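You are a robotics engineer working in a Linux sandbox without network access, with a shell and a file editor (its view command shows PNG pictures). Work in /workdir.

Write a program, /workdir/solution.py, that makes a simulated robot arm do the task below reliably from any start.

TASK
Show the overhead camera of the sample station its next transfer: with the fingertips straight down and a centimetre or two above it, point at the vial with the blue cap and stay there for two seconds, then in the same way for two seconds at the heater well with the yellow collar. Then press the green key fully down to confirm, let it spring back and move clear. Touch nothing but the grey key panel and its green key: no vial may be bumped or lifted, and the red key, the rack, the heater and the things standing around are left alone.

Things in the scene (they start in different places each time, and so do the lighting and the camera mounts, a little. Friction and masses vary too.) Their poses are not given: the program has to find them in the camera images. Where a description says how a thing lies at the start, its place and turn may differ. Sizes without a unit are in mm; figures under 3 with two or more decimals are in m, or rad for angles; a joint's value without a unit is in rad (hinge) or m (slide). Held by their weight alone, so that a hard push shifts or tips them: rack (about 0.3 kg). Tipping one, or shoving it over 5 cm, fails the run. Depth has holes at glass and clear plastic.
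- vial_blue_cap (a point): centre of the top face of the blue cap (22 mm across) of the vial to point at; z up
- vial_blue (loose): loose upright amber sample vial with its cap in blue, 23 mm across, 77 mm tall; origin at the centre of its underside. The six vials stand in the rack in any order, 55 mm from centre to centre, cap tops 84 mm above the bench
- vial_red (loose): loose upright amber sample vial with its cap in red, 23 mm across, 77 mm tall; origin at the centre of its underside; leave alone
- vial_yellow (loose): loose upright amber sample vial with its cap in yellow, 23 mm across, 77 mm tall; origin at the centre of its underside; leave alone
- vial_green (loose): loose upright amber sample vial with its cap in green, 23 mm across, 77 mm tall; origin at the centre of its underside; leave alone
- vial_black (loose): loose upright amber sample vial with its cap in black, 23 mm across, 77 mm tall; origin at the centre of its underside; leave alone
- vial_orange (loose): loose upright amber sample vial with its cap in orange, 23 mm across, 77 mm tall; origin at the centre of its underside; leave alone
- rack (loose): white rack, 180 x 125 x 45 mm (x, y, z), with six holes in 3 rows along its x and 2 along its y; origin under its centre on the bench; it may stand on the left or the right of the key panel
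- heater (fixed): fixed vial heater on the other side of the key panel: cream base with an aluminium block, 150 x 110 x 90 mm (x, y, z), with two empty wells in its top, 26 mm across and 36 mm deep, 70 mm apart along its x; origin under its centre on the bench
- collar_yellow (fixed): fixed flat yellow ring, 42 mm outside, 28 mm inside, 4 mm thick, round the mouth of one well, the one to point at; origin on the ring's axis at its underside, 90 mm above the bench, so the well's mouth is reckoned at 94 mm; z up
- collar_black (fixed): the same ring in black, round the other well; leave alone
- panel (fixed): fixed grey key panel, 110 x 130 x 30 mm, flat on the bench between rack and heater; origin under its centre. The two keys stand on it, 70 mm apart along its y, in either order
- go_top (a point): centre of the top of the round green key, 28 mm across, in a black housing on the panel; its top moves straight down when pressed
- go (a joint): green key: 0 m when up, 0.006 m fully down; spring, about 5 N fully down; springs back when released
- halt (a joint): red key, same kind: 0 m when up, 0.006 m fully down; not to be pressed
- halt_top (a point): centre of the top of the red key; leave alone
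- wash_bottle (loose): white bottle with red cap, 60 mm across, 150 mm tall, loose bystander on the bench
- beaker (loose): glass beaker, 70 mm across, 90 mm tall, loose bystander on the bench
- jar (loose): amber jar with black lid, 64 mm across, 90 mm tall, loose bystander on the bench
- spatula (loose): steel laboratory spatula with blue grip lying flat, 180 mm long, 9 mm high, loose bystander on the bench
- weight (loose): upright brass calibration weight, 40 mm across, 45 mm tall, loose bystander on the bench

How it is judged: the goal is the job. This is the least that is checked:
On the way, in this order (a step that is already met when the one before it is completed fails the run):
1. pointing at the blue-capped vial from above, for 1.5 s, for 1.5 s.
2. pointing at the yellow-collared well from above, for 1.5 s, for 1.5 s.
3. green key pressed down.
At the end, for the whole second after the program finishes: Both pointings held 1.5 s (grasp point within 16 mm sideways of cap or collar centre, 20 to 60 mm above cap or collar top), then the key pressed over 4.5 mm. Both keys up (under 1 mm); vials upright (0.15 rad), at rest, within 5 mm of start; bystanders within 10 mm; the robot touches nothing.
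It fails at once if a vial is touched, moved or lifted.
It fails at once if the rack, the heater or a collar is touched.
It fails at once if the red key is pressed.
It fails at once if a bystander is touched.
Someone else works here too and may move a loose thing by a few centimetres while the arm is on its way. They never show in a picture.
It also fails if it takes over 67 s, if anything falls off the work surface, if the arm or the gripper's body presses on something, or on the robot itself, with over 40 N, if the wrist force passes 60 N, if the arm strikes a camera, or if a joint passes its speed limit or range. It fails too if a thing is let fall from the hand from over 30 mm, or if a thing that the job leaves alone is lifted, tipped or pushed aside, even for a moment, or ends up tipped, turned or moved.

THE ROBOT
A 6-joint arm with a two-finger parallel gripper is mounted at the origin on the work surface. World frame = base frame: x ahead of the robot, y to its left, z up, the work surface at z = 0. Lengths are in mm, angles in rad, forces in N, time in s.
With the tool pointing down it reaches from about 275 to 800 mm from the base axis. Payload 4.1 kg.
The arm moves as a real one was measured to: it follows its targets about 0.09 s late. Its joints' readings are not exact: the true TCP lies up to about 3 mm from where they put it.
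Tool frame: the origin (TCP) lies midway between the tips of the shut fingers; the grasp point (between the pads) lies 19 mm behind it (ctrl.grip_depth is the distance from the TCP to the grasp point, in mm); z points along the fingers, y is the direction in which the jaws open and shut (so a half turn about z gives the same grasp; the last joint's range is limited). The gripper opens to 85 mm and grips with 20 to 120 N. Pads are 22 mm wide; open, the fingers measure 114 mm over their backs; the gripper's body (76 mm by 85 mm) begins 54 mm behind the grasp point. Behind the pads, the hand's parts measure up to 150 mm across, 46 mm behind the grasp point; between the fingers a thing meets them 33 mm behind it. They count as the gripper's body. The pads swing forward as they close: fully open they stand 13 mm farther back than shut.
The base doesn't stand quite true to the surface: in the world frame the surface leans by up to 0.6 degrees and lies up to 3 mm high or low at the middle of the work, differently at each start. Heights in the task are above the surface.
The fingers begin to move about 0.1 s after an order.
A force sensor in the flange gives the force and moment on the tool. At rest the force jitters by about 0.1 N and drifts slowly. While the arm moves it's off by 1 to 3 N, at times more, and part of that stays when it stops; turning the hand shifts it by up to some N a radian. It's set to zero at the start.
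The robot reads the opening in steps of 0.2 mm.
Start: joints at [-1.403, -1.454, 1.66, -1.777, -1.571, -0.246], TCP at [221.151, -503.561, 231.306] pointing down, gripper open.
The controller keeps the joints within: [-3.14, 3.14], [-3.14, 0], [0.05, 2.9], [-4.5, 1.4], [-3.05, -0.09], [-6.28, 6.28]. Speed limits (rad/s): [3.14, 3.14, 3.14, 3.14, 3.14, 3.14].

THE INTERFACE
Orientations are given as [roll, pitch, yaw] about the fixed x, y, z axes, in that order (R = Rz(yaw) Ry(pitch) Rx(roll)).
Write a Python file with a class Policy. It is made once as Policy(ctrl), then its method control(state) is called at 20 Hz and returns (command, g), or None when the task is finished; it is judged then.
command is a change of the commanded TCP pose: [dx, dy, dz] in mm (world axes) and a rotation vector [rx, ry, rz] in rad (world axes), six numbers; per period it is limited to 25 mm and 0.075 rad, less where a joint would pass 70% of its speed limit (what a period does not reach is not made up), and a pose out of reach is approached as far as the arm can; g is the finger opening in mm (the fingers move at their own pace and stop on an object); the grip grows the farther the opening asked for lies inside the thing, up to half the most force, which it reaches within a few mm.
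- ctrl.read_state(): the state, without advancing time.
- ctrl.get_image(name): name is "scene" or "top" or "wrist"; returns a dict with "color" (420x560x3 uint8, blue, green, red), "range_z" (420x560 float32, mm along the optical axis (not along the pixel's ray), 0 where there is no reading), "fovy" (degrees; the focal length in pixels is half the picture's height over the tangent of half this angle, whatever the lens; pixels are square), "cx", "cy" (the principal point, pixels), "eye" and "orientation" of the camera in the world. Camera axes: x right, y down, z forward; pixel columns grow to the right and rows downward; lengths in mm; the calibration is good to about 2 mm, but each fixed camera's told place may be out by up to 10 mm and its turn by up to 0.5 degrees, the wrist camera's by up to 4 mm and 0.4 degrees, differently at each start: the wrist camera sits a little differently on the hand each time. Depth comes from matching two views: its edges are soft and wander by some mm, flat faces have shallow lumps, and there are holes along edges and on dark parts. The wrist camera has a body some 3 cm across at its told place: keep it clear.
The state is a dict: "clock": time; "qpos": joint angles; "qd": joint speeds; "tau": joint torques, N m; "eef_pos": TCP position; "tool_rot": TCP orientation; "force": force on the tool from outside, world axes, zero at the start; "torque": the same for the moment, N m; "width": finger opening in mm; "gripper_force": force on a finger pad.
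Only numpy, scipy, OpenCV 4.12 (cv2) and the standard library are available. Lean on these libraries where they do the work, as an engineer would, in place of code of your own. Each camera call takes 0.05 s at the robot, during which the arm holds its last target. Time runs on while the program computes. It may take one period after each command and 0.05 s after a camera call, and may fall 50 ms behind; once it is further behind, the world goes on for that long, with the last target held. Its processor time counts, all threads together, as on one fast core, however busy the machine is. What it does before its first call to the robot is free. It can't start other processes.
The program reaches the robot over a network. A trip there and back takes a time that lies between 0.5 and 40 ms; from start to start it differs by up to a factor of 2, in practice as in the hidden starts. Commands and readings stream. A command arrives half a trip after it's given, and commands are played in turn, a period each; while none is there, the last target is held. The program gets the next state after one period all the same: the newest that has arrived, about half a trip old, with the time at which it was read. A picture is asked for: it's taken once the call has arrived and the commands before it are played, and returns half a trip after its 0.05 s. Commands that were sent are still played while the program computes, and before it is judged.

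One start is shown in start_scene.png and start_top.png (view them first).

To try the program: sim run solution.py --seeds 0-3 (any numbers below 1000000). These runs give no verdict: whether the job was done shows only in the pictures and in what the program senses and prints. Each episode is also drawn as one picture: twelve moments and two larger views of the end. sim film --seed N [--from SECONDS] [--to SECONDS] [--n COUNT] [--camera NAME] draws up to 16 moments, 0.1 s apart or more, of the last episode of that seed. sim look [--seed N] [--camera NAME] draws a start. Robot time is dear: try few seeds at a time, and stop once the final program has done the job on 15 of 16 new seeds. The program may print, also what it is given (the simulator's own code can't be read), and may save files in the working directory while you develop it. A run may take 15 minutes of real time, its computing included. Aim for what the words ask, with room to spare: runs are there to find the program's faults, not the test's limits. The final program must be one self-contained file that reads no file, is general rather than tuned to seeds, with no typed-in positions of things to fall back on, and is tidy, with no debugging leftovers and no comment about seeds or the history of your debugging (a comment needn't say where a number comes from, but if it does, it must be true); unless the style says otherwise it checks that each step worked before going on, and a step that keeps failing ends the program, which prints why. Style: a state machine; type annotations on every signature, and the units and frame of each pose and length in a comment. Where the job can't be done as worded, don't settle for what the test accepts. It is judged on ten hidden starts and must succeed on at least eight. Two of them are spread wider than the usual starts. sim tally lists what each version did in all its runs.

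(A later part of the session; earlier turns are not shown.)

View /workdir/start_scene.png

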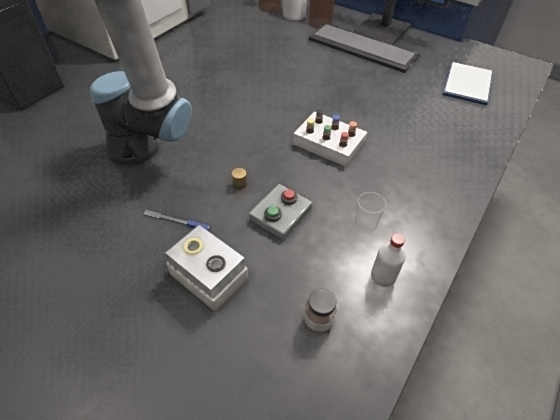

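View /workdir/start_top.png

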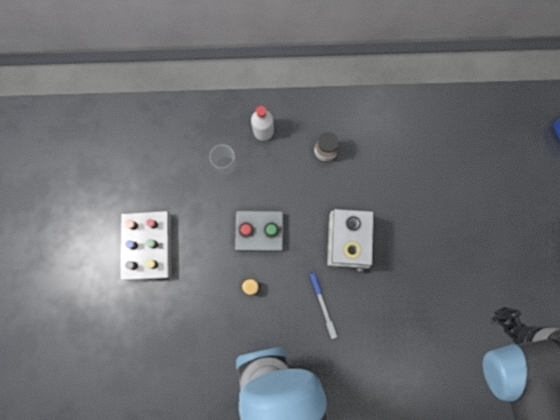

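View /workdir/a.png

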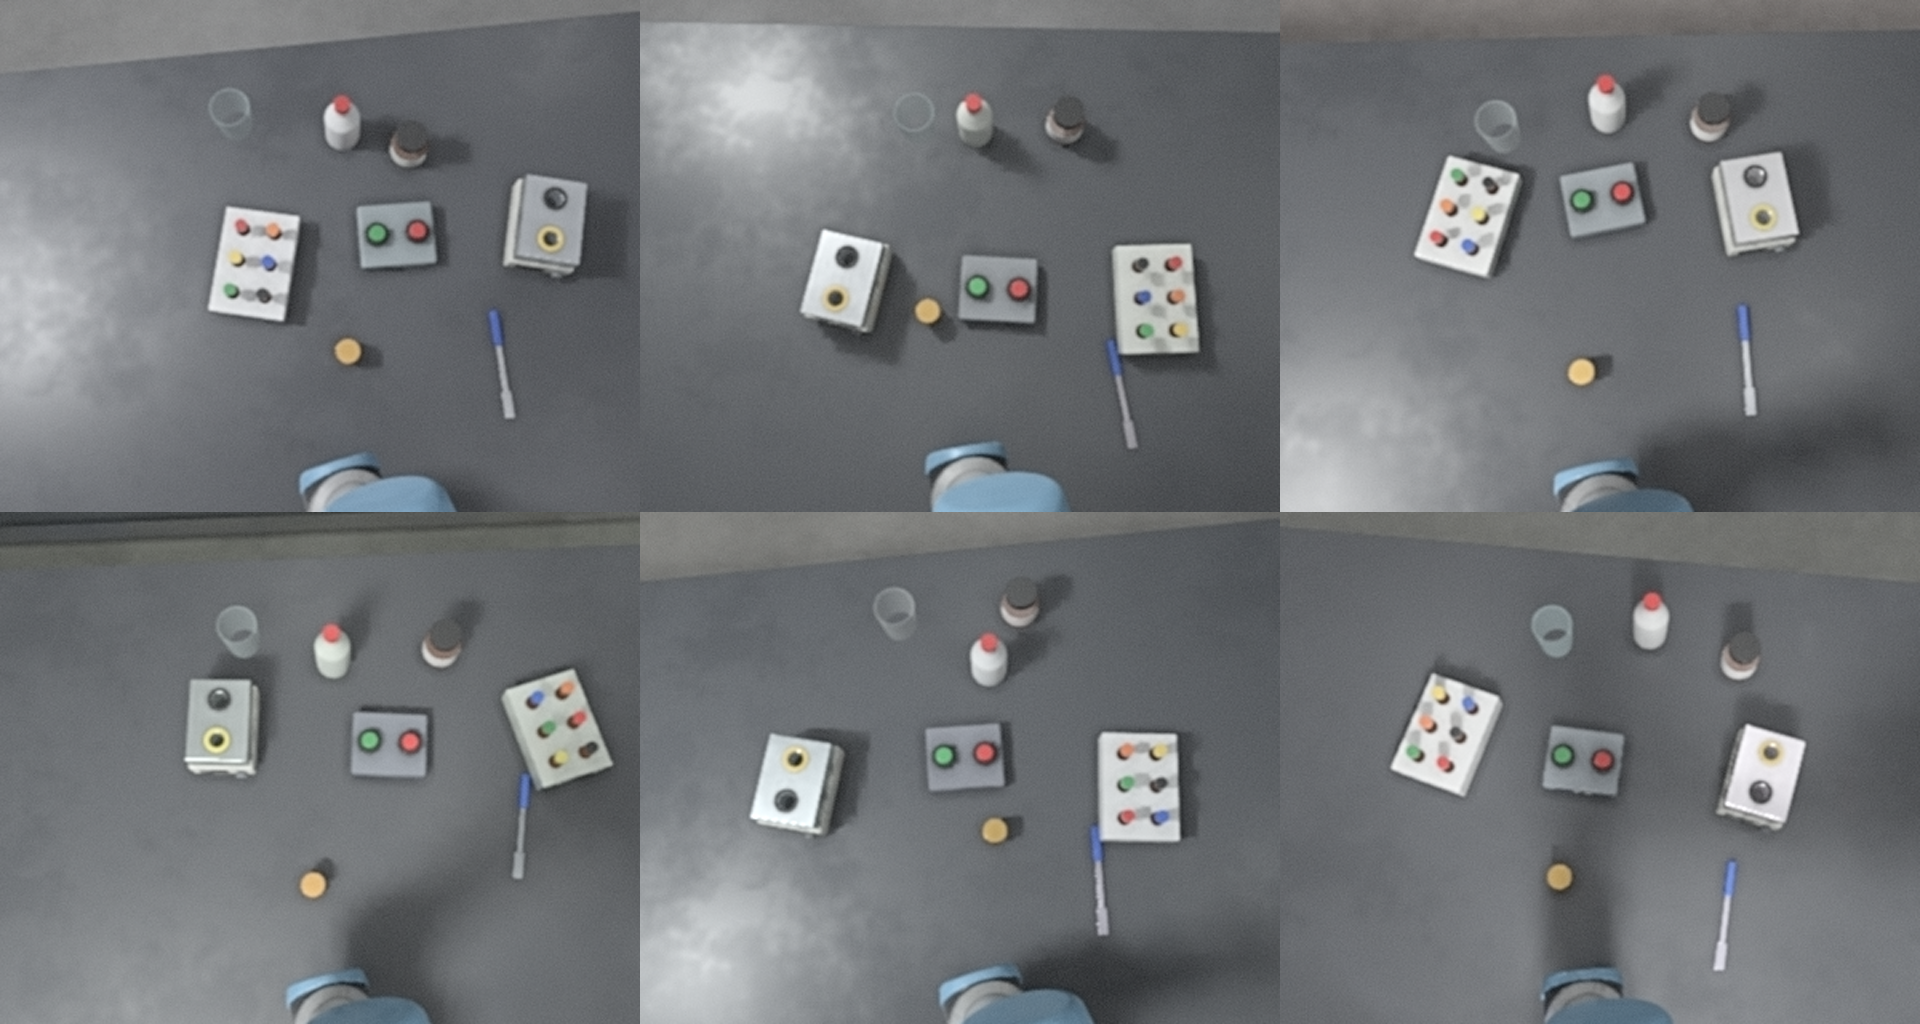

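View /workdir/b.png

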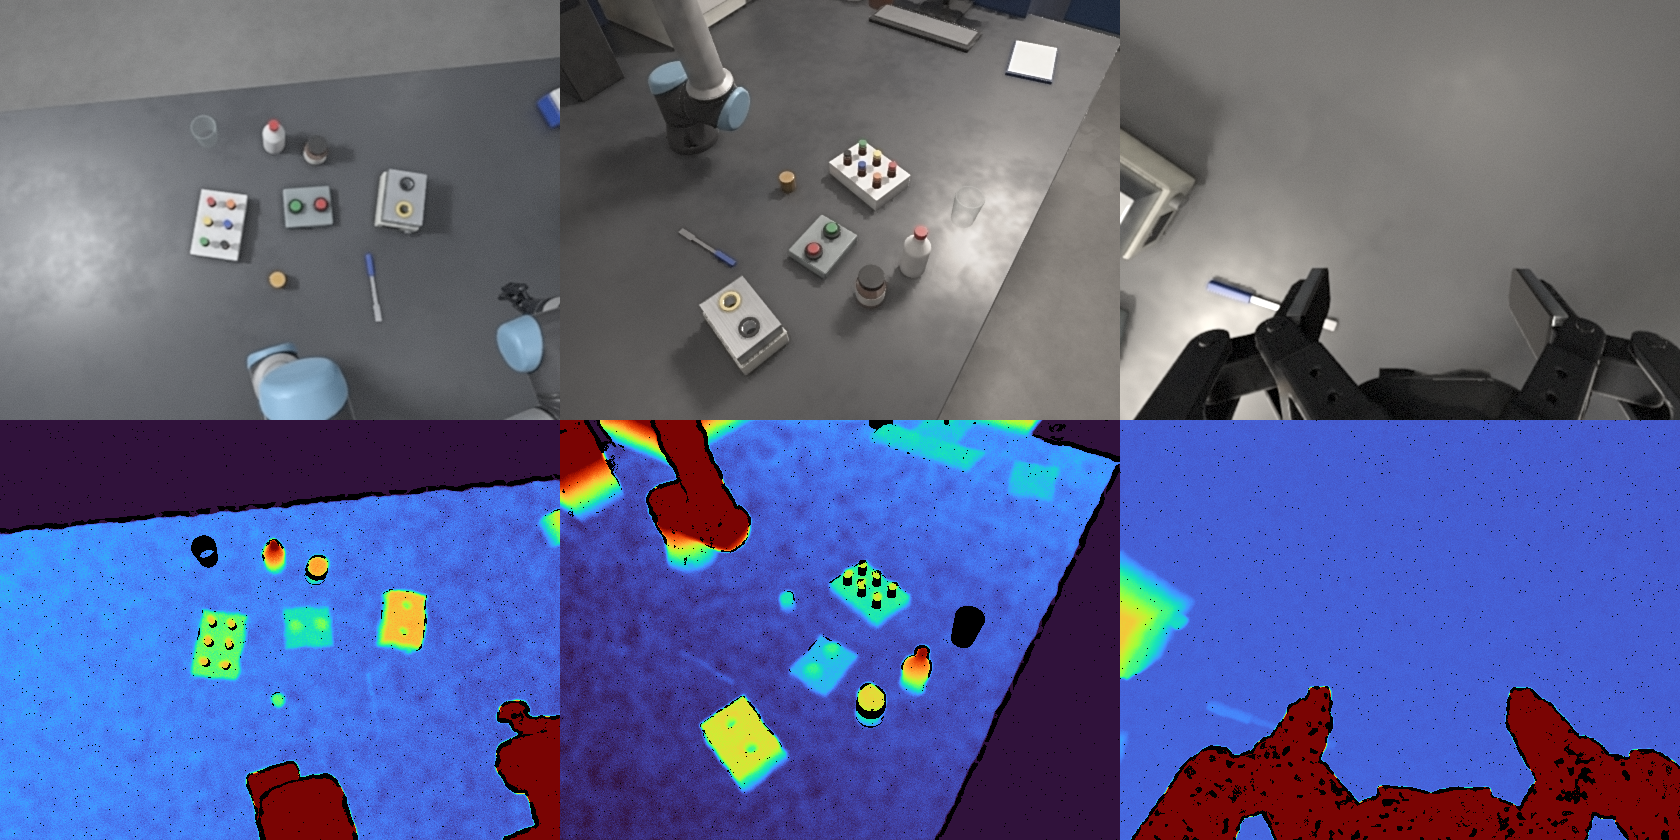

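```bash
cd /workdir; cat > st.py <<'E'
import pickle,glob,cv2,numpy as np
from scipy.spatial.transform import Rotation as R
np.set_printoptions(precision=1,suppress=True,linewidth=200)
def cloud(im):
    z=im['range_z'];f=210/np.tan(np.radians(im['fovy'])/2);v,u=np.mgrid[:420,:560]
    P=np.dstack([(u-im['cx'])/f*z,(v-im['cy'])/f*z,z])
    return P@R.from_euler('xyz',im['orientation']).as_matrix().T+im['eye'],f
for fn in sorted(glob.glob('data/s*.pkl')):
  d=pickle.load(open(fn,'rb'))
  for n in('top','scene'):
    im=d[n];P,f=cloud(im);ok=im['range_z']>0
    ws=ok&(P[...,0]>200)&(P[...,0]<800)&(abs(P[...,1])<500)
    Q=P[ws&(abs(P[...,2])<30)];A=np.c_[Q[:,:2],np.ones(len(Q))];k=np.ones(len(Q),bool)
    for t in(12,6,4):
        c=np.linalg.lstsq(A[k],Q[k,2],rcond=None)[0];k=abs(A@c-Q[:,2])<t
    H=P[...,2]-P[...,:2]@c[:2]-c[2]
    print(fn,n,c*[1000,1000,1],c@[550,0,1])
    hsv=cv2.cvtColor(im['color'],cv2.COLOR_BGR2HSV)
    for nm,lo,hi in(('blue',100,130),('yel',17,38),('grn',50,90)):
        m=cv2.inRange(hsv,(lo,60,40),(hi,255,255))
        N,L,S,C=cv2.connectedComponentsWithStats(m)
        for i in range(1,N):
            k=(L==i)&ws
            if k.sum()>8: print('   ',nm,S[i,2:],np.median(P[k],0),np.percentile(H[k],[20,50,80]),np.median(hsv[k],0))
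E
python3 st.py
```

```text
data/s0_866.pkl top [5.2 8.4 3.5] 6.320684574737188
    blue [ 9  8 54] [531.6 117.7  86.5] [62.1 79.2 83.6] [114.  90. 175.]
    blue [ 12  25 214] [ 387.1 -256.3    6.7] [-0.4  3.3  6.7] [113.  103.  128.5]
    blue [  47   61 2121] [ 221.6 -362.4  536. ] [518.4 534.4 541.5] [103.  80. 192.]
    blue [ 48  24 452] [207.3  13.6 215.7] [197.4 211.1 221.9] [103.  72. 154.]
    blue [  89   62 4545] [211.1 -22.3 614. ] [577.7 609.7 629.6] [103.  79. 183.]
    yel [ 13  14 108] [ 517. -351.   86.] [71.6 82.9 89.9] [ 24.  70. 180.]
    yel [ 9  8 53] [542.4 169.3  89.1] [77.4 81.4 84.2] [ 24.  76. 223.]
    yel [ 18  17 246] [371.6   0.6  38.3] [11.8 32.9 45.8] [ 19.   88.5 201. ]
    grn [ 14  13 136] [565.5 -69.8  50.5] [40.5 44.7 48.6] [ 68.   75.5 127.5]
    grn [ 5  8 25] [489.8 184.5  90. ] [79.6 82.4 85. ] [ 67.   68.5 164.5]
data/s0_866.pkl scene [ 1.9 14.9 -6.7] -5.680454850200324
    blue [ 6 15 36] [201.7  -6.3 175.1] [174.3 181.6 189.7] [102.  62.  99.]
    blue [ 6  6 34] [517.4 123.5  76.8] [78.1 80.8 85.7] [115.  81. 148.]
    blue [ 22  17 181] [ 371.8 -249.9   -5.3] [1.6 4.5 7.6] [114.  93. 127.]
    yel [ 8  8 45] [532.8 175.7  76.3] [75.3 79.3 82.2] [ 22.  77. 198.]
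    yel [ 14  20 166] [365.5   1.9  34.5] [22.8 40.5 44. ] [ 17. 103. 172.]
    yel [ 22  20 234] [ 501.7 -344.8   81.2] [87.5 92.1 94. ] [ 22.  68. 201.]
    grn [ 7  6 34] [553.1 -63.2  46.1] [51.5 52.7 53.3] [ 61.5  66.5 164. ]
    grn [11  4 22] [558.6 -71.4  39.4] [44.4 46.  47.1] [58.  80.  60.5]
data/s1_868.pkl top [ 8.4 -2.6 -3.1] 1.5563763828152557
    blue [ 8  8 52] [ 437.7 -255.    80.8] [69.5 79.6 83.9] [112.  94. 145.]
    blue [ 12  24 192] [ 340.1 -216.5    5.8] [2.2 5.3 8.4] [112. 105. 124.]
    blue [ 49  19 365] [204.4   0.8 213.7] [203.  215.  224.3] [102.   71.  157.5]
    blue [  48   61 2225] [ 219.1 -368.5  534.9] [519.7 535.2 544.4] [102.   79.  188.5]
    blue [  89   64 4746] [208.  -28.  609.3] [581.3 610.5 629.3] [102.  78. 186.]
    yel [ 13  12 100] [422.9 250.7  77.5] [65.4 77.7 86.6] [ 22.  72. 149.]
    yel [ 18  18 242] [409.  103.2  34.2] [13.4 34.1 43. ] [ 19.  88. 198.]
    yel [11  9 72] [ 385.2 -313.4   80.2] [73.3 79.2 81.1] [ 23.  85. 198.]
    grn [ 13  13 135] [450.7  17.9  47. ] [41.6 46.3 50.3] [ 67.  74. 151.]
    grn [ 9  7 40] [ 383.1 -257.5   78.2] [71.6 77.4 80.5] [ 65.  73. 156.]
data/s1_868.pkl scene [ 11.7   0.1 -11.6] -5.1412881052594654
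    blue [4 6 9] [205.7 -22.2 160.1] [164.9 169.2 171.9] [100.  61.  96.]
    blue [ 8  8 52] [ 438.7 -250.1   74.3] [77.7 80.8 82.7] [113.   88.  143.5]
    yel [10  7 52] [416.3 259.1  81.2] [84.1 87.9 90.7] [ 22.   80.5 122. ]
    yel [13  6 23] [426.8 236.7  84.5] [88.8 91.1 92.6] [ 22.  65. 151.]
    yel [ 17  22 282] [413.4  98.7  29.8] [19.  36.4 43.2] [18. 94. 90.]
    yel [ 14  13 111] [ 386.2 -307.3   71.9] [71.6 79.1 82.7] [ 23.   83.5 233. ]
    grn [11  9 72] [454.4  17.9  44.3] [46.  50.5 52.5] [ 62.   72.  169.5]
    grn [ 9  9 51] [ 384.1 -254.    73.4] [76.3 80.5 83.1] [ 61.   69.  176.5]
data/s2_862.pkl top [-1.6  7.5  1.8] 0.9174729514704768
    blue [ 8  7 45] [547.9 240.9  82.6] [75.  79.9 83.1] [113.  93. 185.]
    blue [ 10  24 201] [ 415.9 -213.7    2.8] [-0.2  3.3  6.3] [113.  99. 152.]
    blue [  48   62 2225] [ 220.5 -364.4  530. ] [517.  531.3 539.8] [102.  78. 192.]
    blue [ 49  20 391] [206.   20.9 214.7] [200.9 213.2 220.7] [103.  70. 167.]
    blue [  91   53 4114] [211.2 -22.1 610.8] [579.5 609.5 628.9] [103.  78. 122.]
    yel [ 9 10 61] [600.2 223.6  82.9] [72.8 80.4 83.4] [ 26.   74.  227.5]
    yel [10 12 62] [ 578.3 -238.7   80.7] [72.  81.6 88.7] [ 26.   67.  171.5]
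    yel [ 18  17 256] [340.1  60.   35.9] [12.6 34.2 44.3] [ 20.   85.5 226. ]
    grn [ 5  5 21] [671.4 262.2  80.7] [74.9 78.  82.3] [ 65.  71. 164.]
    grn [ 14  13 135] [627.9  56.1  48.3] [41.8 47.1 51.9] [ 67.  74. 141.]
data/s2_862.pkl scene [-6.1 12.2 16.7] 13.393536523196687
    blue [15 19 57] [205.8  25.  222. ] [202.1 206.3 209.6] [103.  66.  83.]
    blue [ 20  14 132] [ 404.7 -216.2   17.7] [3.9 6.  7.8] [114.  78. 153.]
    yel [ 6  4 15] [593.  216.7  90.9] [71.1 75.1 77.4] [ 22.   71.5 130. ]
    yel [13  9 68] [339.8  48.6  43.4] [20.9 28.1 33. ] [19.  74.5 80. ]
data/s3_865.pkl top [-10.9   7.6   0.3] -5.729665475738043
    blue [ 8  8 51] [ 625.6 -328.2   64.4] [65.8 73.4 78.9] [111.   94.  177.5]
    blue [ 10  24 194] [ 475.5 -308.1   -4.2] [0.3 3.2 6.3] [112. 107. 133.]
    blue [  45   58 1968] [ 214.9 -357.6  521.1] [512.6 526.  534.8] [102.  78. 195.]
    blue [  86   57 4130] [203.6 -24.1 581.4] [561.3 583.5 604.4] [102.  77. 124.]
    yel [ 15  11 110] [569.7 220.   81.7] [68.3 85.9 91.9] [ 29.  71. 196.]
    yel [10  9 70] [ 518.1 -355.6   71.1] [72.8 79.3 82.9] [ 28.  81. 195.]
    yel [ 18  18 242] [327.8  64.8  36.2] [21.  39.  47.1] [ 18.  87. 225.]
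    grn [ 5  6 24] [ 571.  -340.7   72.4] [77.7 80.9 83.2] [ 64.5  73.  149. ]
    grn [ 13  13 131] [569.8 -39.2  36. ] [38.9 42.3 46.5] [ 66.  72. 156.]
data/s3_865.pkl scene [-6.2  3.5  0.5] -2.9268347225749727
    blue [ 21  38 345] [208.3  14.9 177.8] [158.7 178.6 198.7] [103.  63.  78.]
    blue [ 19  13 118] [ 475.9 -319.7    3.3] [4.5 6.9 8.8] [113.   83.  139.5]
    blue [10 11 87] [ 635.  -340.5   79. ] [80.1 83.6 84.4] [113.   86.5 162. ]
    yel [10  8 46] [571.9 211.8  82.3] [78.8 84.7 89.6] [27. 75. 90.]
    yel [14  9 49] [349.5  40.2  32.6] [27.5 34.1 38.7] [ 17. 121.  61.]
    yel [ 14  14 122] [ 529.9 -370.1   75.6] [70.5 79.7 82.4] [ 24.  81. 197.]
    grn [11  5 26] [585.9 -61.3  41.8] [43.7 45.2 47.6] [58. 78. 54.]
data/s4_1423.pkl top [-1.2  9.5 -8.4] -9.0252105819047
    blue [10  8 65] [ 400.5 -287.    66.4] [70.6 78.  82. ] [113. 106. 173.]
    blue [ 11  25 196] [ 370.7 -185.    -6.4] [0.9 4.1 7.9] [112.  102.  148.5]
    blue [  50   60 2223] [ 215.3 -364.8  520.4] [516.8 532.4 542.2] [102.  81. 189.]
    blue [ 50  25 456] [202.7   5.1 198.5] [195.9 207.1 216.1] [102.  77. 164.]
    blue [  92   64 4554] [206.1 -23.  593.6] [573.6 602.3 621.9] [102.  78. 138.]
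    yel [10  9 65] [ 509.2 -301.    70.2] [77.1 82.  83.7] [ 24.  80. 209.]
    yel [13 10 71] [560.7 302.3  67.2] [60.3 73.5 83.8] [ 25.   73.  156.5]
    yel [ 17  17 228] [412.1 -15.7  22.7] [10.4 31.6 42.9] [ 20.  89. 191.]
    grn [ 13  13 138] [547.   57.1  38.6] [42.9 47.2 50.5] [ 68.  77. 155.]
    grn [ 6  6 31] [ 462.4 -240.6   69.6] [76.8 80.8 83.3] [ 67.  74. 161.]
data/s4_1423.pkl scene [-4.9  6.   1.9] -0.7510351852963979
    blue [ 21  35 170] [206.1   2.  190.7] [171.2 189.8 204.7] [102.  63.  80.]
    blue [10  9 68] [ 403.3 -290.5   78.2] [69.  80.  81.9] [114.  88. 150.]
    yel [ 5  3 10] [548.1 295.8  87.8] [82.2 86.8 88.4] [23.  68.5 82.5]
    yel [ 5  7 26] [405.1 -21.9  44.2] [41.4 44.4 45.8] [ 25.   63.  250.5]
    yel [ 17  16 142] [421.2 -30.9  20.9] [ 9.6 21.2 32.7] [18. 98. 56.]
    yel [11 11 91] [ 515.1 -306.4   77.1] [76.  79.5 82. ] [ 22.   83.5 222. ]
    grn [ 7  8 31] [ 466.4 -245.7   81.7] [81.9 83.5 84.9] [ 62.  67. 157.]
data/s5_1420.pkl top [-9.3 -0.8  1.4] -3.6883869153339663
    blue [ 7  7 38] [605.3 277.9  76.1] [77.6 80.5 82.5] [112.   91.5 187. ]
    blue [ 10  23 176] [ 354.7 -192.8    2.7] [0.5 4.3 8. ] [112.  96. 171.]
    blue [ 48  20 449] [201.5   0.7 187.5] [172.8 188.  202.1] [103.  71. 139.]
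    blue [  86   55 4125] [204.8 -26.3 581.3] [559.6 581.8 605.2] [102.  80. 127.]
    blue [  43   53 1649] [ 214.5 -363.5  520.4] [510.3 520.7 528.6] [102.   78.  158.5]
    yel [ 9 10 57] [619.4 331.7  71.3] [68.2 75.8 80.3] [ 23.   79.5 232. ]
    yel [11  9 47] [ 558.7 -235.6   78.6] [75.1 82.2 86.2] [ 22.   67.  166.5]
    yel [ 18  19 257] [329.5  95.2  29.9] [11.8 31.7 44.4] [ 19.  89. 177.]
    grn [ 6  5 24] [514.8 361.1  75.2] [72.8 78.8 81.7] [ 65.5  69.5 171. ]
    grn [ 13  13 127] [534.8 111.4  44.8] [43.7 48.5 51.5] [ 67.  72. 126.]
data/s5_1420.pkl scene [-10.4  -0.6  14. ] 8.237843595549577
    blue [ 6  6 30] [602.3 279.6  87.1] [77.9 79.6 82.4] [114.  81. 156.]
    blue [17 14 73] [ 357.1 -195.3   17.4] [4.3 7.1 8.9] [114.  65. 201.]
    yel [ 9  9 50] [614.3 337.   81.8] [59.9 74.4 79.4] [ 22.  72. 205.]
    yel [ 14  18 175] [331.6  87.7  48.3] [25.8 37.8 43.9] [ 17.  86. 151.]
    yel [10  2 15] [ 556.5 -223.5   98.7] [89.3 90.3 92.1] [ 21.  63. 186.]
    yel [ 6  5 11] [ 569.3 -234.2   87.3] [77.6 79.1 83.4] [ 20.  67. 153.]
    grn [ 5  4 17] [533.  112.   58.5] [47.6 50.1 51.4] [ 62.  63. 148.]
```

```bash
cd /workdir; cat > ex.py <<'E'
import numpy as np, pickle, os, cv2
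from scipy.spatial.transform import Rotation as R
def cloud(im):
    z=im['range_z'];f=210/np.tan(np.radians(im['fovy'])/2);v,u=np.mgrid[:420,:560]
    P=np.dstack([(u-im['cx'])/f*z,(v-im['cy'])/f*z,z])
    return P@R.from_euler('xyz',im['orientation']).as_matrix().T+im['eye']
class Policy:
    def __init__(s,c): s.c=c; s.g=s.run(); s.rec=[]
    def control(s,st):
        s.st=st
        return next(s.g,None)
    def go(s,p,yaw):
        d=np.array(p)-s.p;dy=yaw-s.yaw
        n=int(max(np.linalg.norm(d)/11,abs(dy)/.04,10));t=np.linspace(0,1,n+1);w=np.diff((1-np.cos(np.pi*t))/2)
        for k in w: yield np.r_[d*k,0,0,dy*k],0.
        s.p=np.array(p,float);s.yaw=yaw
        for k in range(7): yield np.zeros(6),0.
        print(s.st['clock'],s.p-s.st['eef_pos'],s.st['tool_rot'][2]-yaw,s.st['force'],s.st['width'])
    def run(s):
        s.p=s.st['eef_pos'].copy();s.yaw=s.st['tool_rot'][2]
        im=s.c.get_image('top');P=cloud(im);hsv=cv2.cvtColor(im['color'],cv2.COLOR_BGR2HSV)
        T={}
        for nm,lo,hi,z0,z1 in(('blue',106,125,60,100),('yel',17,38,65,105),('grn',50,90,25,62)):
            N,L,S,C=cv2.connectedComponentsWithStats(cv2.inRange(hsv,(lo,48,40),(hi,255,255)))
            best=0
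            for i in range(1,N):
                k=(L==i)&(im['range_z']>0)
                if k.sum()<20: continue
                p=np.median(P[k],0)
                if z0<p[2]<z1 and abs(p[1])<450 and 300<p[0]<750 and S[i,2]*S[i,3]>best: best=S[i,2]*S[i,3];T[nm]=p
        print(T)
        for nm,z in(('blue',84),('yel',94),('grn',52)):
            x,y=T[nm][:2]
            for zz,yaw in((230,0),(z+95,0))+(((z+40,0),) if nm=='blue' else ())+(((z+95,1.57),(z+60,1.57)) if nm=='grn' else ()):
                yield from s.go([x,y,zz],yaw)
                s.rec.append((nm,s.st,s.c.get_image('wrist')))
            yield from s.go([x,y,230],s.yaw)
        pickle.dump((T,s.rec),open(f'/workdir/data/e{int(T["blue"][0])}.pkl','wb'))
E
sim run ex.py --seeds 1-2; cat > v2.py <<'E'
import pickle,glob,cv2,numpy as np
from ex import cloud
for j,f in enumerate(sorted(glob.glob('data/e*.pkl'))):
    T,rec=pickle.load(open(f,'rb'))
    t=[r[2]['color'] for r in rec]
    def dm(im):
        c=cv2.applyColorMap(np.clip((cloud(im)[...,2]+10)*2,0,255).astype('u1'),cv2.COLORMAP_TURBO);c[im['range_z']==0]=0;return c
    t+=[dm(rec[i][2]) for i in(1,4,6)]
    cv2.imwrite(f'w{j}.png',np.vstack([np.hstack(t[i:i+3]) for i in (0,3,6,9)]))
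E
python3 v2.py
```

View /workdir/w0.png

View /workdir/w1.png

```text
seed 1: ran (17.7 s)
  peaks (forces smoothed over 0.04 s; joint_speed as a share of its limit): {'wrist_N': 2.3, 'joint_speed': 0.4}
  printed:
    {'blue': array([ 622.6016665 , -329.94337617,   66.54570791]), 'yel': array([571.22173399, 219.20147591,  84.48741599]), 'grn': array([568.75939638, -39.25383369,  38.6913468 ])}
    2.3583 [ 0.00569323 -0.01721285  0.01841031] -2.399914661821434e-05 [ 1.22444377  3.77280383 -0.38312086] 0.0
    3.2667 [ 0.00643627  0.0099654  -0.01185316] -4.8000001592773955e-05 [1.62059437 4.41009372 0.44419827] 0.0
    4.1833 [-0.00674428  0.00571589 -0.001398  ] -6.82314205135981e-11 [1.62945986 4.29002596 0.44915529] 0.0
    5.1 [-0.00979571 -0.00695728 -0.01114967] 3.5999698217104026e-05 [ 1.80021789  4.04183627 -0.15636127] 0.0
    7.95 [ 0.00673709 -0.00091222 -0.0061098 ] -2.3999984593681134e-05 [2.2270532  3.74182276 0.13553669] 0.0
    8.8667 [ 0.00644818 -0.00427048  0.00514379] 1.199997288159338e-05 [1.13389768 4.33075091 0.55906528] 0.0
    9.775 [ 0.00278087  0.0096724  -0.0014809 ] 1.1999996634814991e-05 [1.75968597 4.44932371 0.20610295] 0.0
    11.275 [-0.00158245  0.00481746 -0.01017785] -3.5999962813226816e-05 [ 1.75150164  4.75555798 -0.32587004] 0.0
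    12.1917 [ 0.00619637 -0.01158943  0.00892491] 1.2000238845955025e-05 [1.86949414 3.88311532 0.32475705] 0.0
    14.5583 [ 7.57811357e-03 -1.51920588e-03 -6.33945947e-05] -4.000037583939964e-05 [-3.01543959  7.18958296  0.19790445] 0.0
    15.475 [ 0.00017322  0.00426246 -0.00587448] -3.999996417358709e-05 [-2.75723789  6.8188643  -0.36994162] 0.0
    16.3833 [ 0.00114811 -0.00301973 -0.02551884] 8.00001849676768e-06 [-2.77147268  6.661819   -0.27916081] 0.0
seed 2: ran (18.66 s)
  peaks (forces smoothed over 0.04 s; joint_speed as a share of its limit): {'wrist_N': 2.32, 'joint_speed': 0.4}
  printed:
    {'blue': array([531.32169921, 117.34712008,  86.33054466]), 'yel': array([ 516.66368879, -354.11405653,   89.46008398]), 'grn': array([565.30290985, -69.81453157,  50.80652462])}
    3.5583 [ 0.00273095  0.00470743 -0.01659951] 4.8000003597170604e-05 [0.26094168 0.34043375 0.19128126] 0.0
    4.475 [ 0.00985501 -0.00184822 -0.00094826] 3.600001634618266e-05 [0.06700141 1.47260443 0.80391453] 0.0
    5.3917 [ 0.00717868  0.01723032 -0.00737032] -1.1999993640987583e-05 [-0.19349219  0.78063144  0.35816013] 0.0
    6.3 [ 0.0132771   0.01727173 -0.03031426] 1.1621814621776139e-11 [ 0.52101184  1.25913123 -0.6277957 ] 0.0
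    8.75 [0.00807338 0.02128885 0.00121111] 2.4000139380309093e-05 [ 0.22659185  0.99044291 -0.25958177] 0.0
    9.6667 [ 0.00424802 -0.00566611  0.00449288] 2.3999808693497826e-05 [-0.53354387  1.17276436  0.59572906] 0.0
    10.5833 [ 0.00878313  0.00867128 -0.00299889] 1.1999948586360887e-05 [ 0.20138353  0.58856224 -0.70132057] 0.0
    12.2333 [ 0.00306374 -0.00889367 -0.01820621] 4.7999969452483526e-05 [0.40241282 0.61981269 0.2826323 ] 0.0
    13.1417 [0.00682082 0.00739513 0.00530386] 2.4000157309078674e-05 [-0.01771998  0.91429448  0.08282656] 0.0
    15.5083 [ 0.01921747  0.01700933 -0.00240528] -1.6000065843568834e-05 [-2.35159428  1.7197135   0.4096762 ] 0.0
    16.425 [ 0.00395618  0.00864919 -0.01154956] -3.999868757764702e-06 [-1.30648649  1.33051323  0.33543305] 0.0
    17.3417 [-0.01030622  0.00692434 -0.03425809] 4.4000472582794714e-05 [-2.23904156  1.51068375 -0.22902923] 0.0
seed 1 drawn, picture: /workdir/pics/film_8_1.png
seed 2 drawn, picture: /workdir/pics/film_8_2.png
2 run
```

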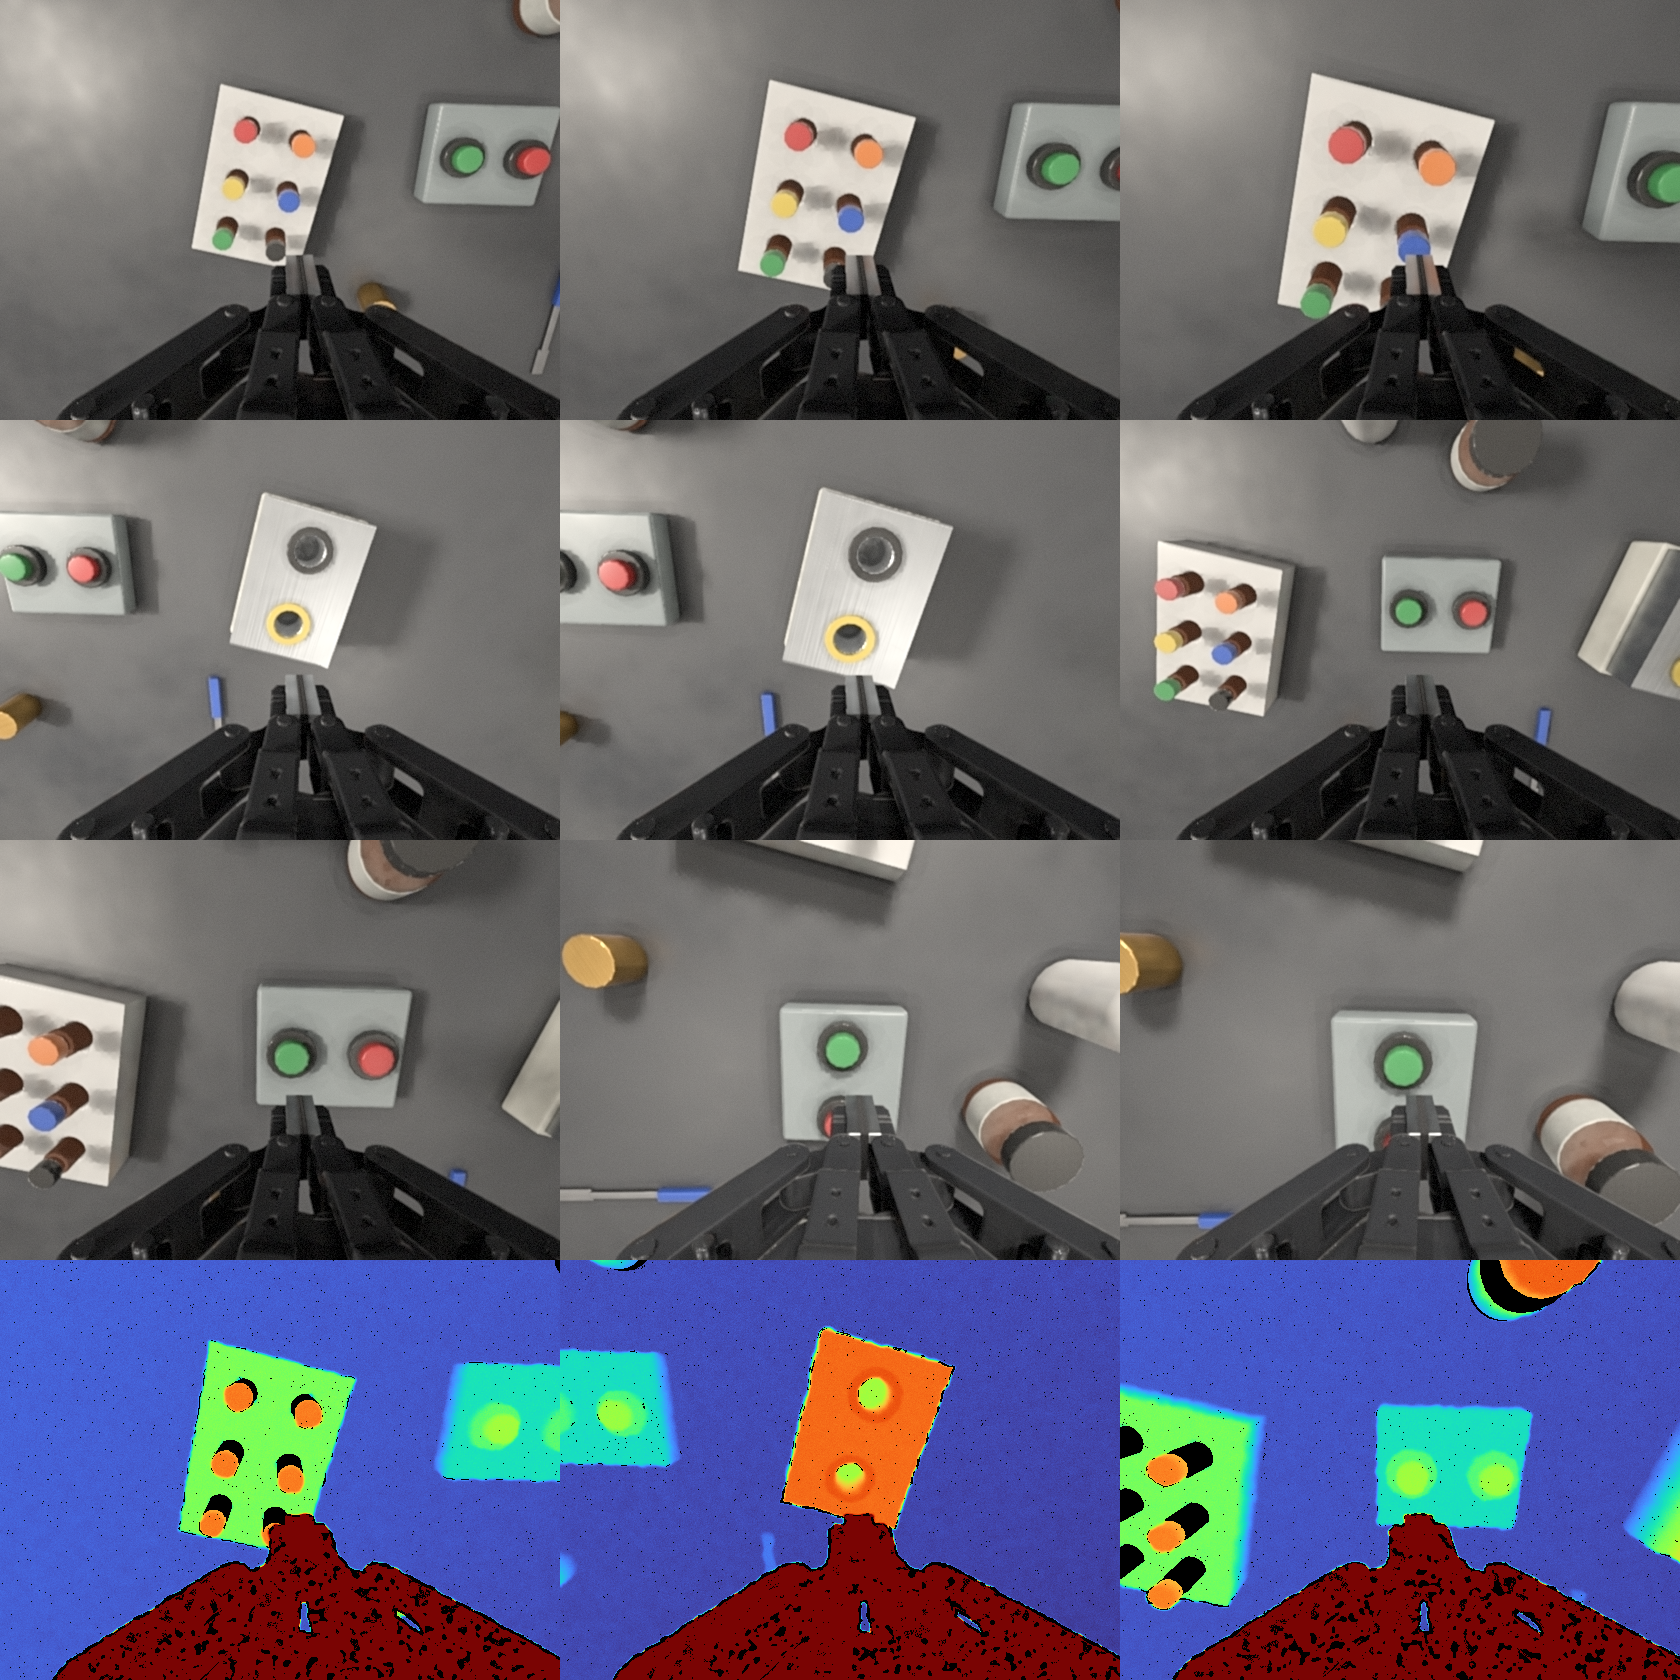

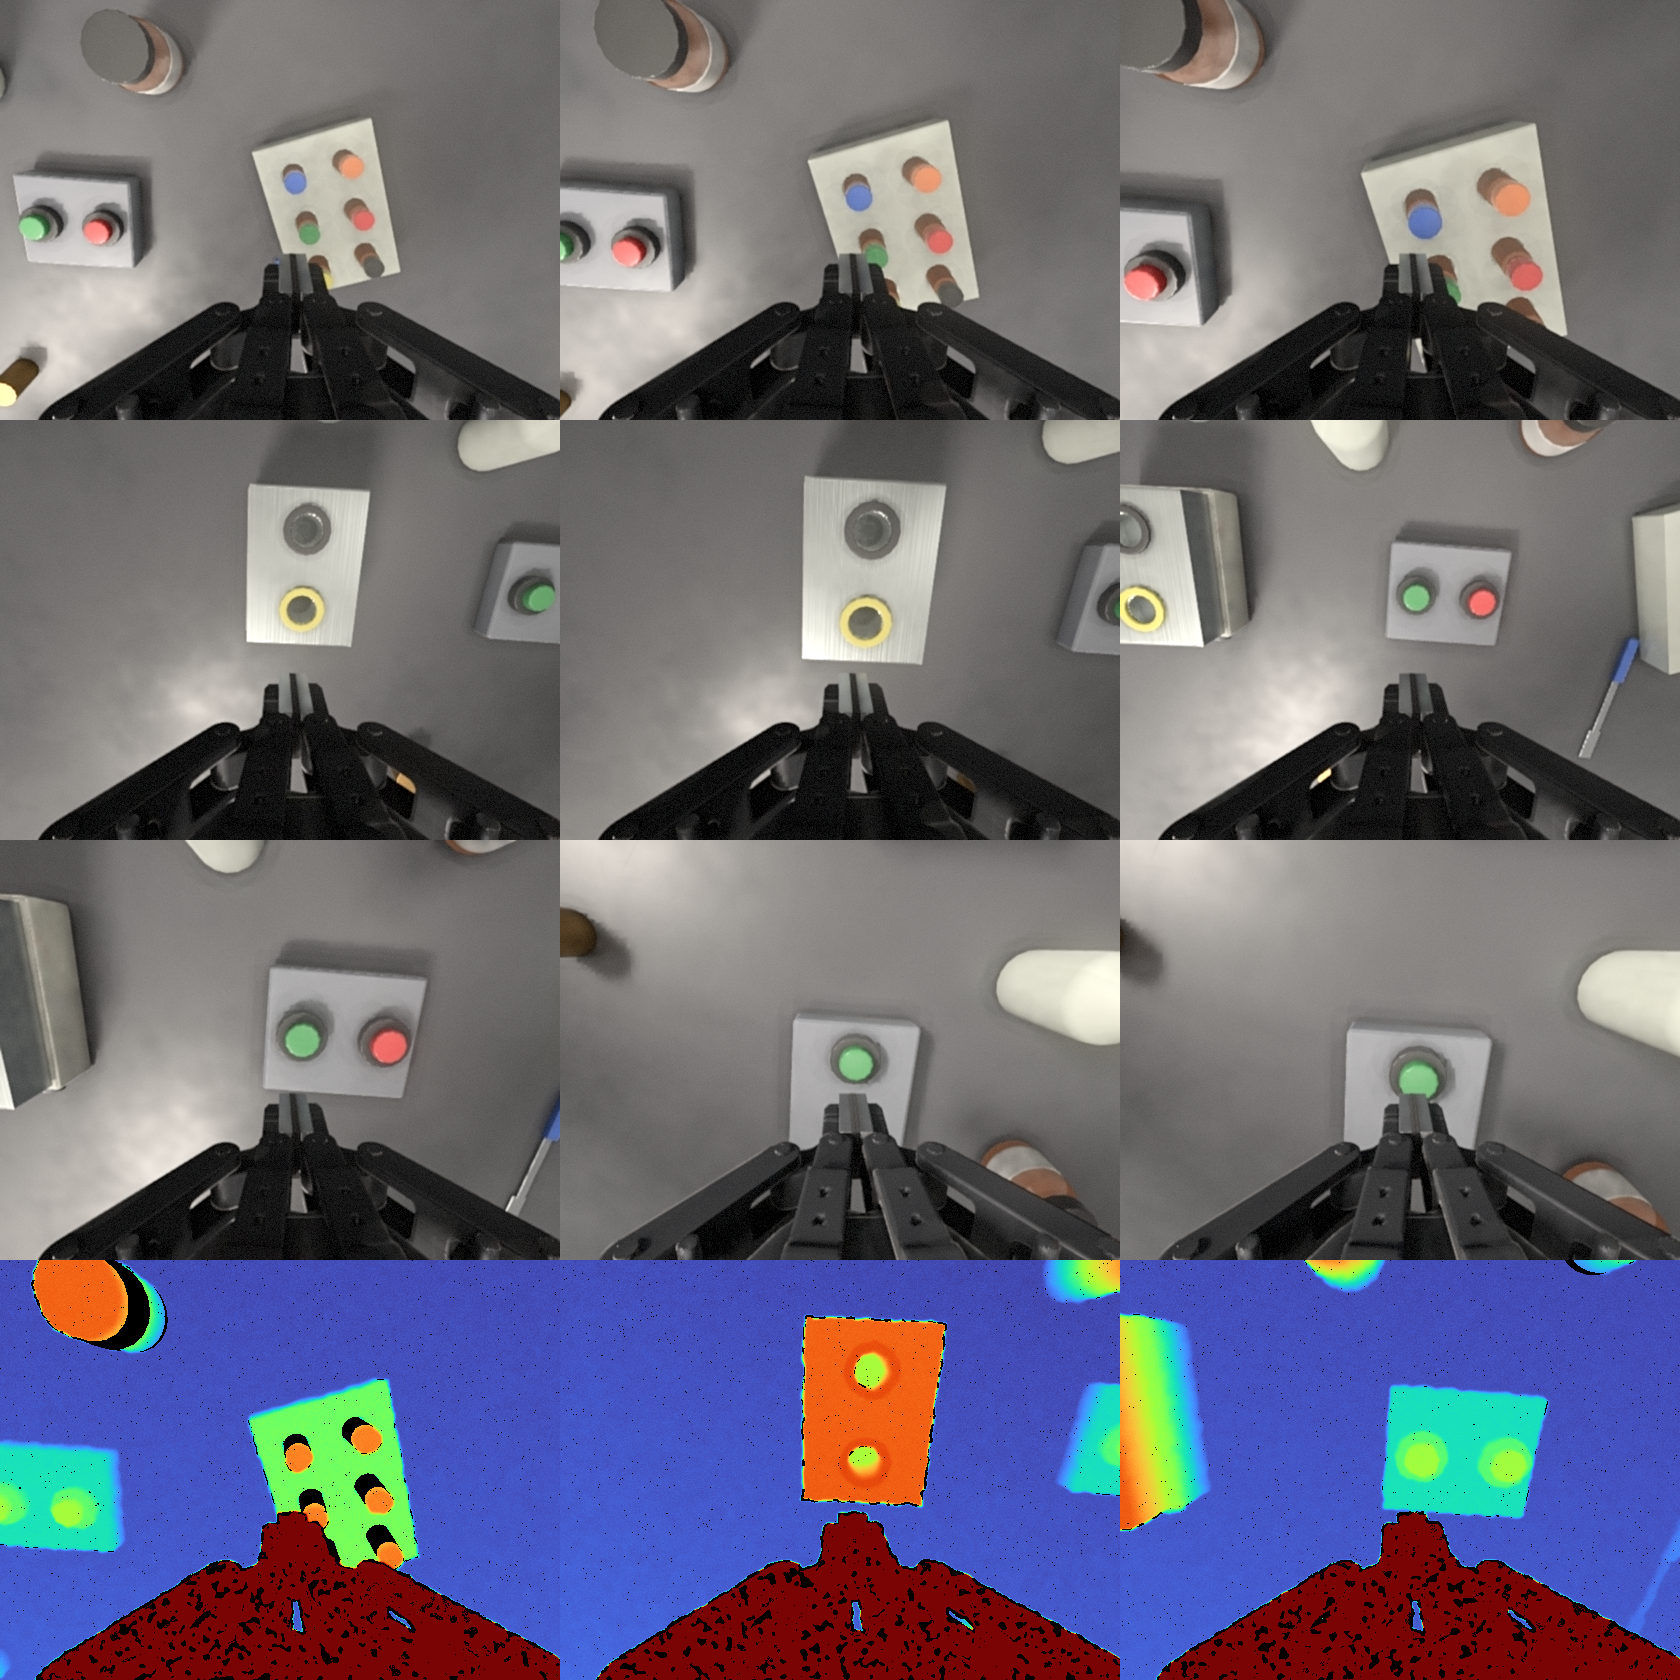

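```bash
cd /workdir; cat > an.py <<'E'
import pickle,glob,cv2,numpy as np
from ex import cloud
from scipy.spatial.transform import Rotation as R
np.set_printoptions(precision=1,suppress=True,linewidth=200)
crops=[]
for f in sorted(glob.glob('data/e*.pkl')):
    T,rec=pickle.load(open(f,'rb'));print(f,T)
    for nm,st,im in rec:
        P=cloud(im);ok=im['range_z']>0
        lo,hi={'blue':(106,125),'yel':(17,38),'grn':(50,90)}[nm]
        hsv=cv2.cvtColor(im['color'],cv2.COLOR_BGR2HSV)
        k=(cv2.inRange(hsv,(lo,60,40),(hi,255,255))>0)&ok&(np.linalg.norm(P[...,:2]-T[nm][:2],axis=2)<45)
        z=np.median(P[k,2]);kk=k&(abs(P[...,2]-z)<2)
        Q=P[(P[...,2]<20)&ok];A=np.c_[Q[:,:2]-T[nm][:2],np.ones(len(Q))];m=np.ones(len(Q),bool)
        for t in(8,4,2): c=np.linalg.lstsq(A[m],Q[m,2],rcond=None)[0];m=abs(A@c-Q[:,2])<t
        Tl=(P-st['eef_pos'])@R.from_euler('xyz',st['tool_rot']).as_matrix()
        tip=ok&(Tl[...,2]>-30)&(Tl[...,2]<12)&(abs(Tl[...,1])<25)&(abs(Tl[...,0])<25)
        F=Tl[tip];fa=F[(F[:,2]>-22)&(F[:,2]<-6)&(abs(F[:,1]-np.median(F[:,1]))<5)]
        print(nm,st['eef_pos'][2].round(),P[kk].mean(0),np.percentile(P[k,2],[10,50,90]),'bench',c*[1e3,1e3,1],'h %.1f'%(z-c[2]),np.median(hsv[k],0),'tip x',np.median(fa[:,0]).round(1),'y',np.percentile(F[F[:,2]>-6,1],[2,50,98]),'z',np.percentile(F[:,2],[97,99.5]))
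    for i in(1,6,7):
        im=rec[i][2];d=cv2.applyColorMap(np.clip((im['range_z']-125)*5,0,255).astype('u1'),cv2.COLORMAP_TURBO)
        crops.append(np.vstack([cv2.resize(x[235:315,255:335],None,fx=4,fy=4,interpolation=0) for x in(im['color'],d)]))
cv2.imwrite('a.png',np.hstack(crops))
E
python3 an.py
```

View /workdir/a.png

```text
data/e531.pkl {'blue': array([531.3, 117.3,  86.3]), 'yel': array([ 516.7, -354.1,   89.5]), 'grn': array([565.3, -69.8,  50.8])}
blue 230.0 [521.4 117.3  86.5] [83.  86.4 87.5] bench [3.1 5.1 3.3] h 83.1 [113. 128. 192.] tip x 7.6 y [-14.6   1.5  19. ] z [-1.4  7.6]
blue 179.0 [521.4 117.5  86.3] [83.9 86.3 87.2] bench [3.3 5.2 2.9] h 83.3 [113.  130.5 189. ] tip x 7.6 y [-14.   -1.7  19.9] z [-2.5  9.2]
blue 124.0 [524.  118.1  86.2] [83.2 86.1 87.4] bench [3.2 5.2 2.5] h 83.6 [113. 128. 177.] tip x 7.7 y [-12.9   1.3  17.2] z [-0.3  8.2]
yel 230.0 [ 505.6 -353.7   92.9] [82.5 92.6 94.1] bench [3.8 2.9 0.1] h 92.5 [ 23. 103. 249.] tip x 7.7 y [-15.   -1.5  17.9] z [-1.5  6.7]
yel 189.0 [ 506.1 -353.3   92.7] [87.2 92.5 93.8] bench [ 3.8  2.9 -0.1] h 92.6 [ 23. 108. 247.] tip x 7.5 y [-14.    0.3  19.6] z [-1.4  9.1]
grn 230.0 [556.  -70.6  53.2] [45.  52.6 54.4] bench [3.7 4.3 2.1] h 50.5 [ 62.  91. 171.] tip x 7.6 y [-14.5  -0.2  18.2] z [-0.7  9.4]
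grn 147.0 [556.3 -70.8  53. ] [44.8 52.6 53.9] bench [3.6 4.3 1.5] h 51.0 [ 62.  97. 166.] tip x 7.6 y [-15.2  -1.3  19.1] z [0.4 7.6]
grn 147.0 [558.7 -72.6  52.9] [44.4 52.5 53.7] bench [7.8 6.5 1.5] h 50.9 [ 62.  94. 191.] tip x 7.6 y [-14.5  -1.2  14.2] z [-1.7  7.6]
grn 112.0 [558.2 -72.5  52.6] [44.6 52.3 53.6] bench [7.8 6.6 1.3] h 51.0 [ 62.  96. 186.] tip x 7.8 y [-14.5  -0.6  22.7] z [1.2 6.6]
data/e622.pkl {'blue': array([ 622.6, -329.9,   66.5]), 'yel': array([571.2, 219.2,  84.5]), 'grn': array([568.8, -39.3,  38.7])}
blue 230.0 [ 631.  -335.7   85.5] [83.6 85.5 86.6] bench [-7.9  0.5  1.7] h 83.7 [113. 104. 196.] tip x 8.8 y [-18.5  -4.9  15.4] z [-1.7  6.3]
blue 179.0 [ 630.8 -335.9   85.4] [84.  85.4 86.4] bench [-7.9  0.6  1.7] h 83.7 [112. 108. 191.] tip x 8.8 y [-19.4  -4.3  12.1] z [-0.6  7.9]
blue 124.0 [ 631.1 -336.2   85.5] [83.5 85.4 86.3] bench [-8.   0.6  1.6] h 83.8 [112. 114. 178.] tip x 8.7 y [-18.9  -7.3  20.5] z [-0.1  7.6]
yel 230.0 [575.4 207.5  94.8] [87.3 94.6 96.2] bench [-8.7  2.9  1.7] h 92.9 [ 26.  93. 232.] tip x 8.6 y [-18.2  -3.1  16.4] z [-0.2  8.2]
yel 189.0 [575.4 207.4  95. ] [88.  94.8 96.1] bench [-8.9  2.9  1.6] h 93.1 [ 26.  95. 232.] tip x 8.8 y [-18.   -3.   14.6] z [-1.6  9.5]
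grn 230.0 [575.1 -47.6  53.6] [49.8 53.4 54.6] bench [-8.3  1.6  1.8] h 51.6 [ 61.  81. 193.] tip x 8.7 y [-18.2  -1.2  16.2] z [-2.   8.2]
grn 147.0 [575.1 -48.   53.3] [48.8 53.1 54.2] bench [-8.4  1.7  1.7] h 51.5 [ 62.  85. 189.] tip x 8.7 y [-19.3  -4.1  17. ] z [-1.7  7.4]
grn 147.0 [572.9 -53.2  53.4] [47.6 53.2 54.3] bench [-7.1 -2.5  1.6] h 51.6 [ 61.  78. 198.] tip x 8.8 y [-18.4  -3.   15.4] z [-0.4  7.4]
grn 112.0 [573.4 -51.2  53.3] [47.6 53.2 54.5] bench [-7.1 -2.5  1.6] h 51.7 [ 61.  81. 194.] tip x 8.7 y [-18.7  -3.9  16.3] z [2.  8.5]
```

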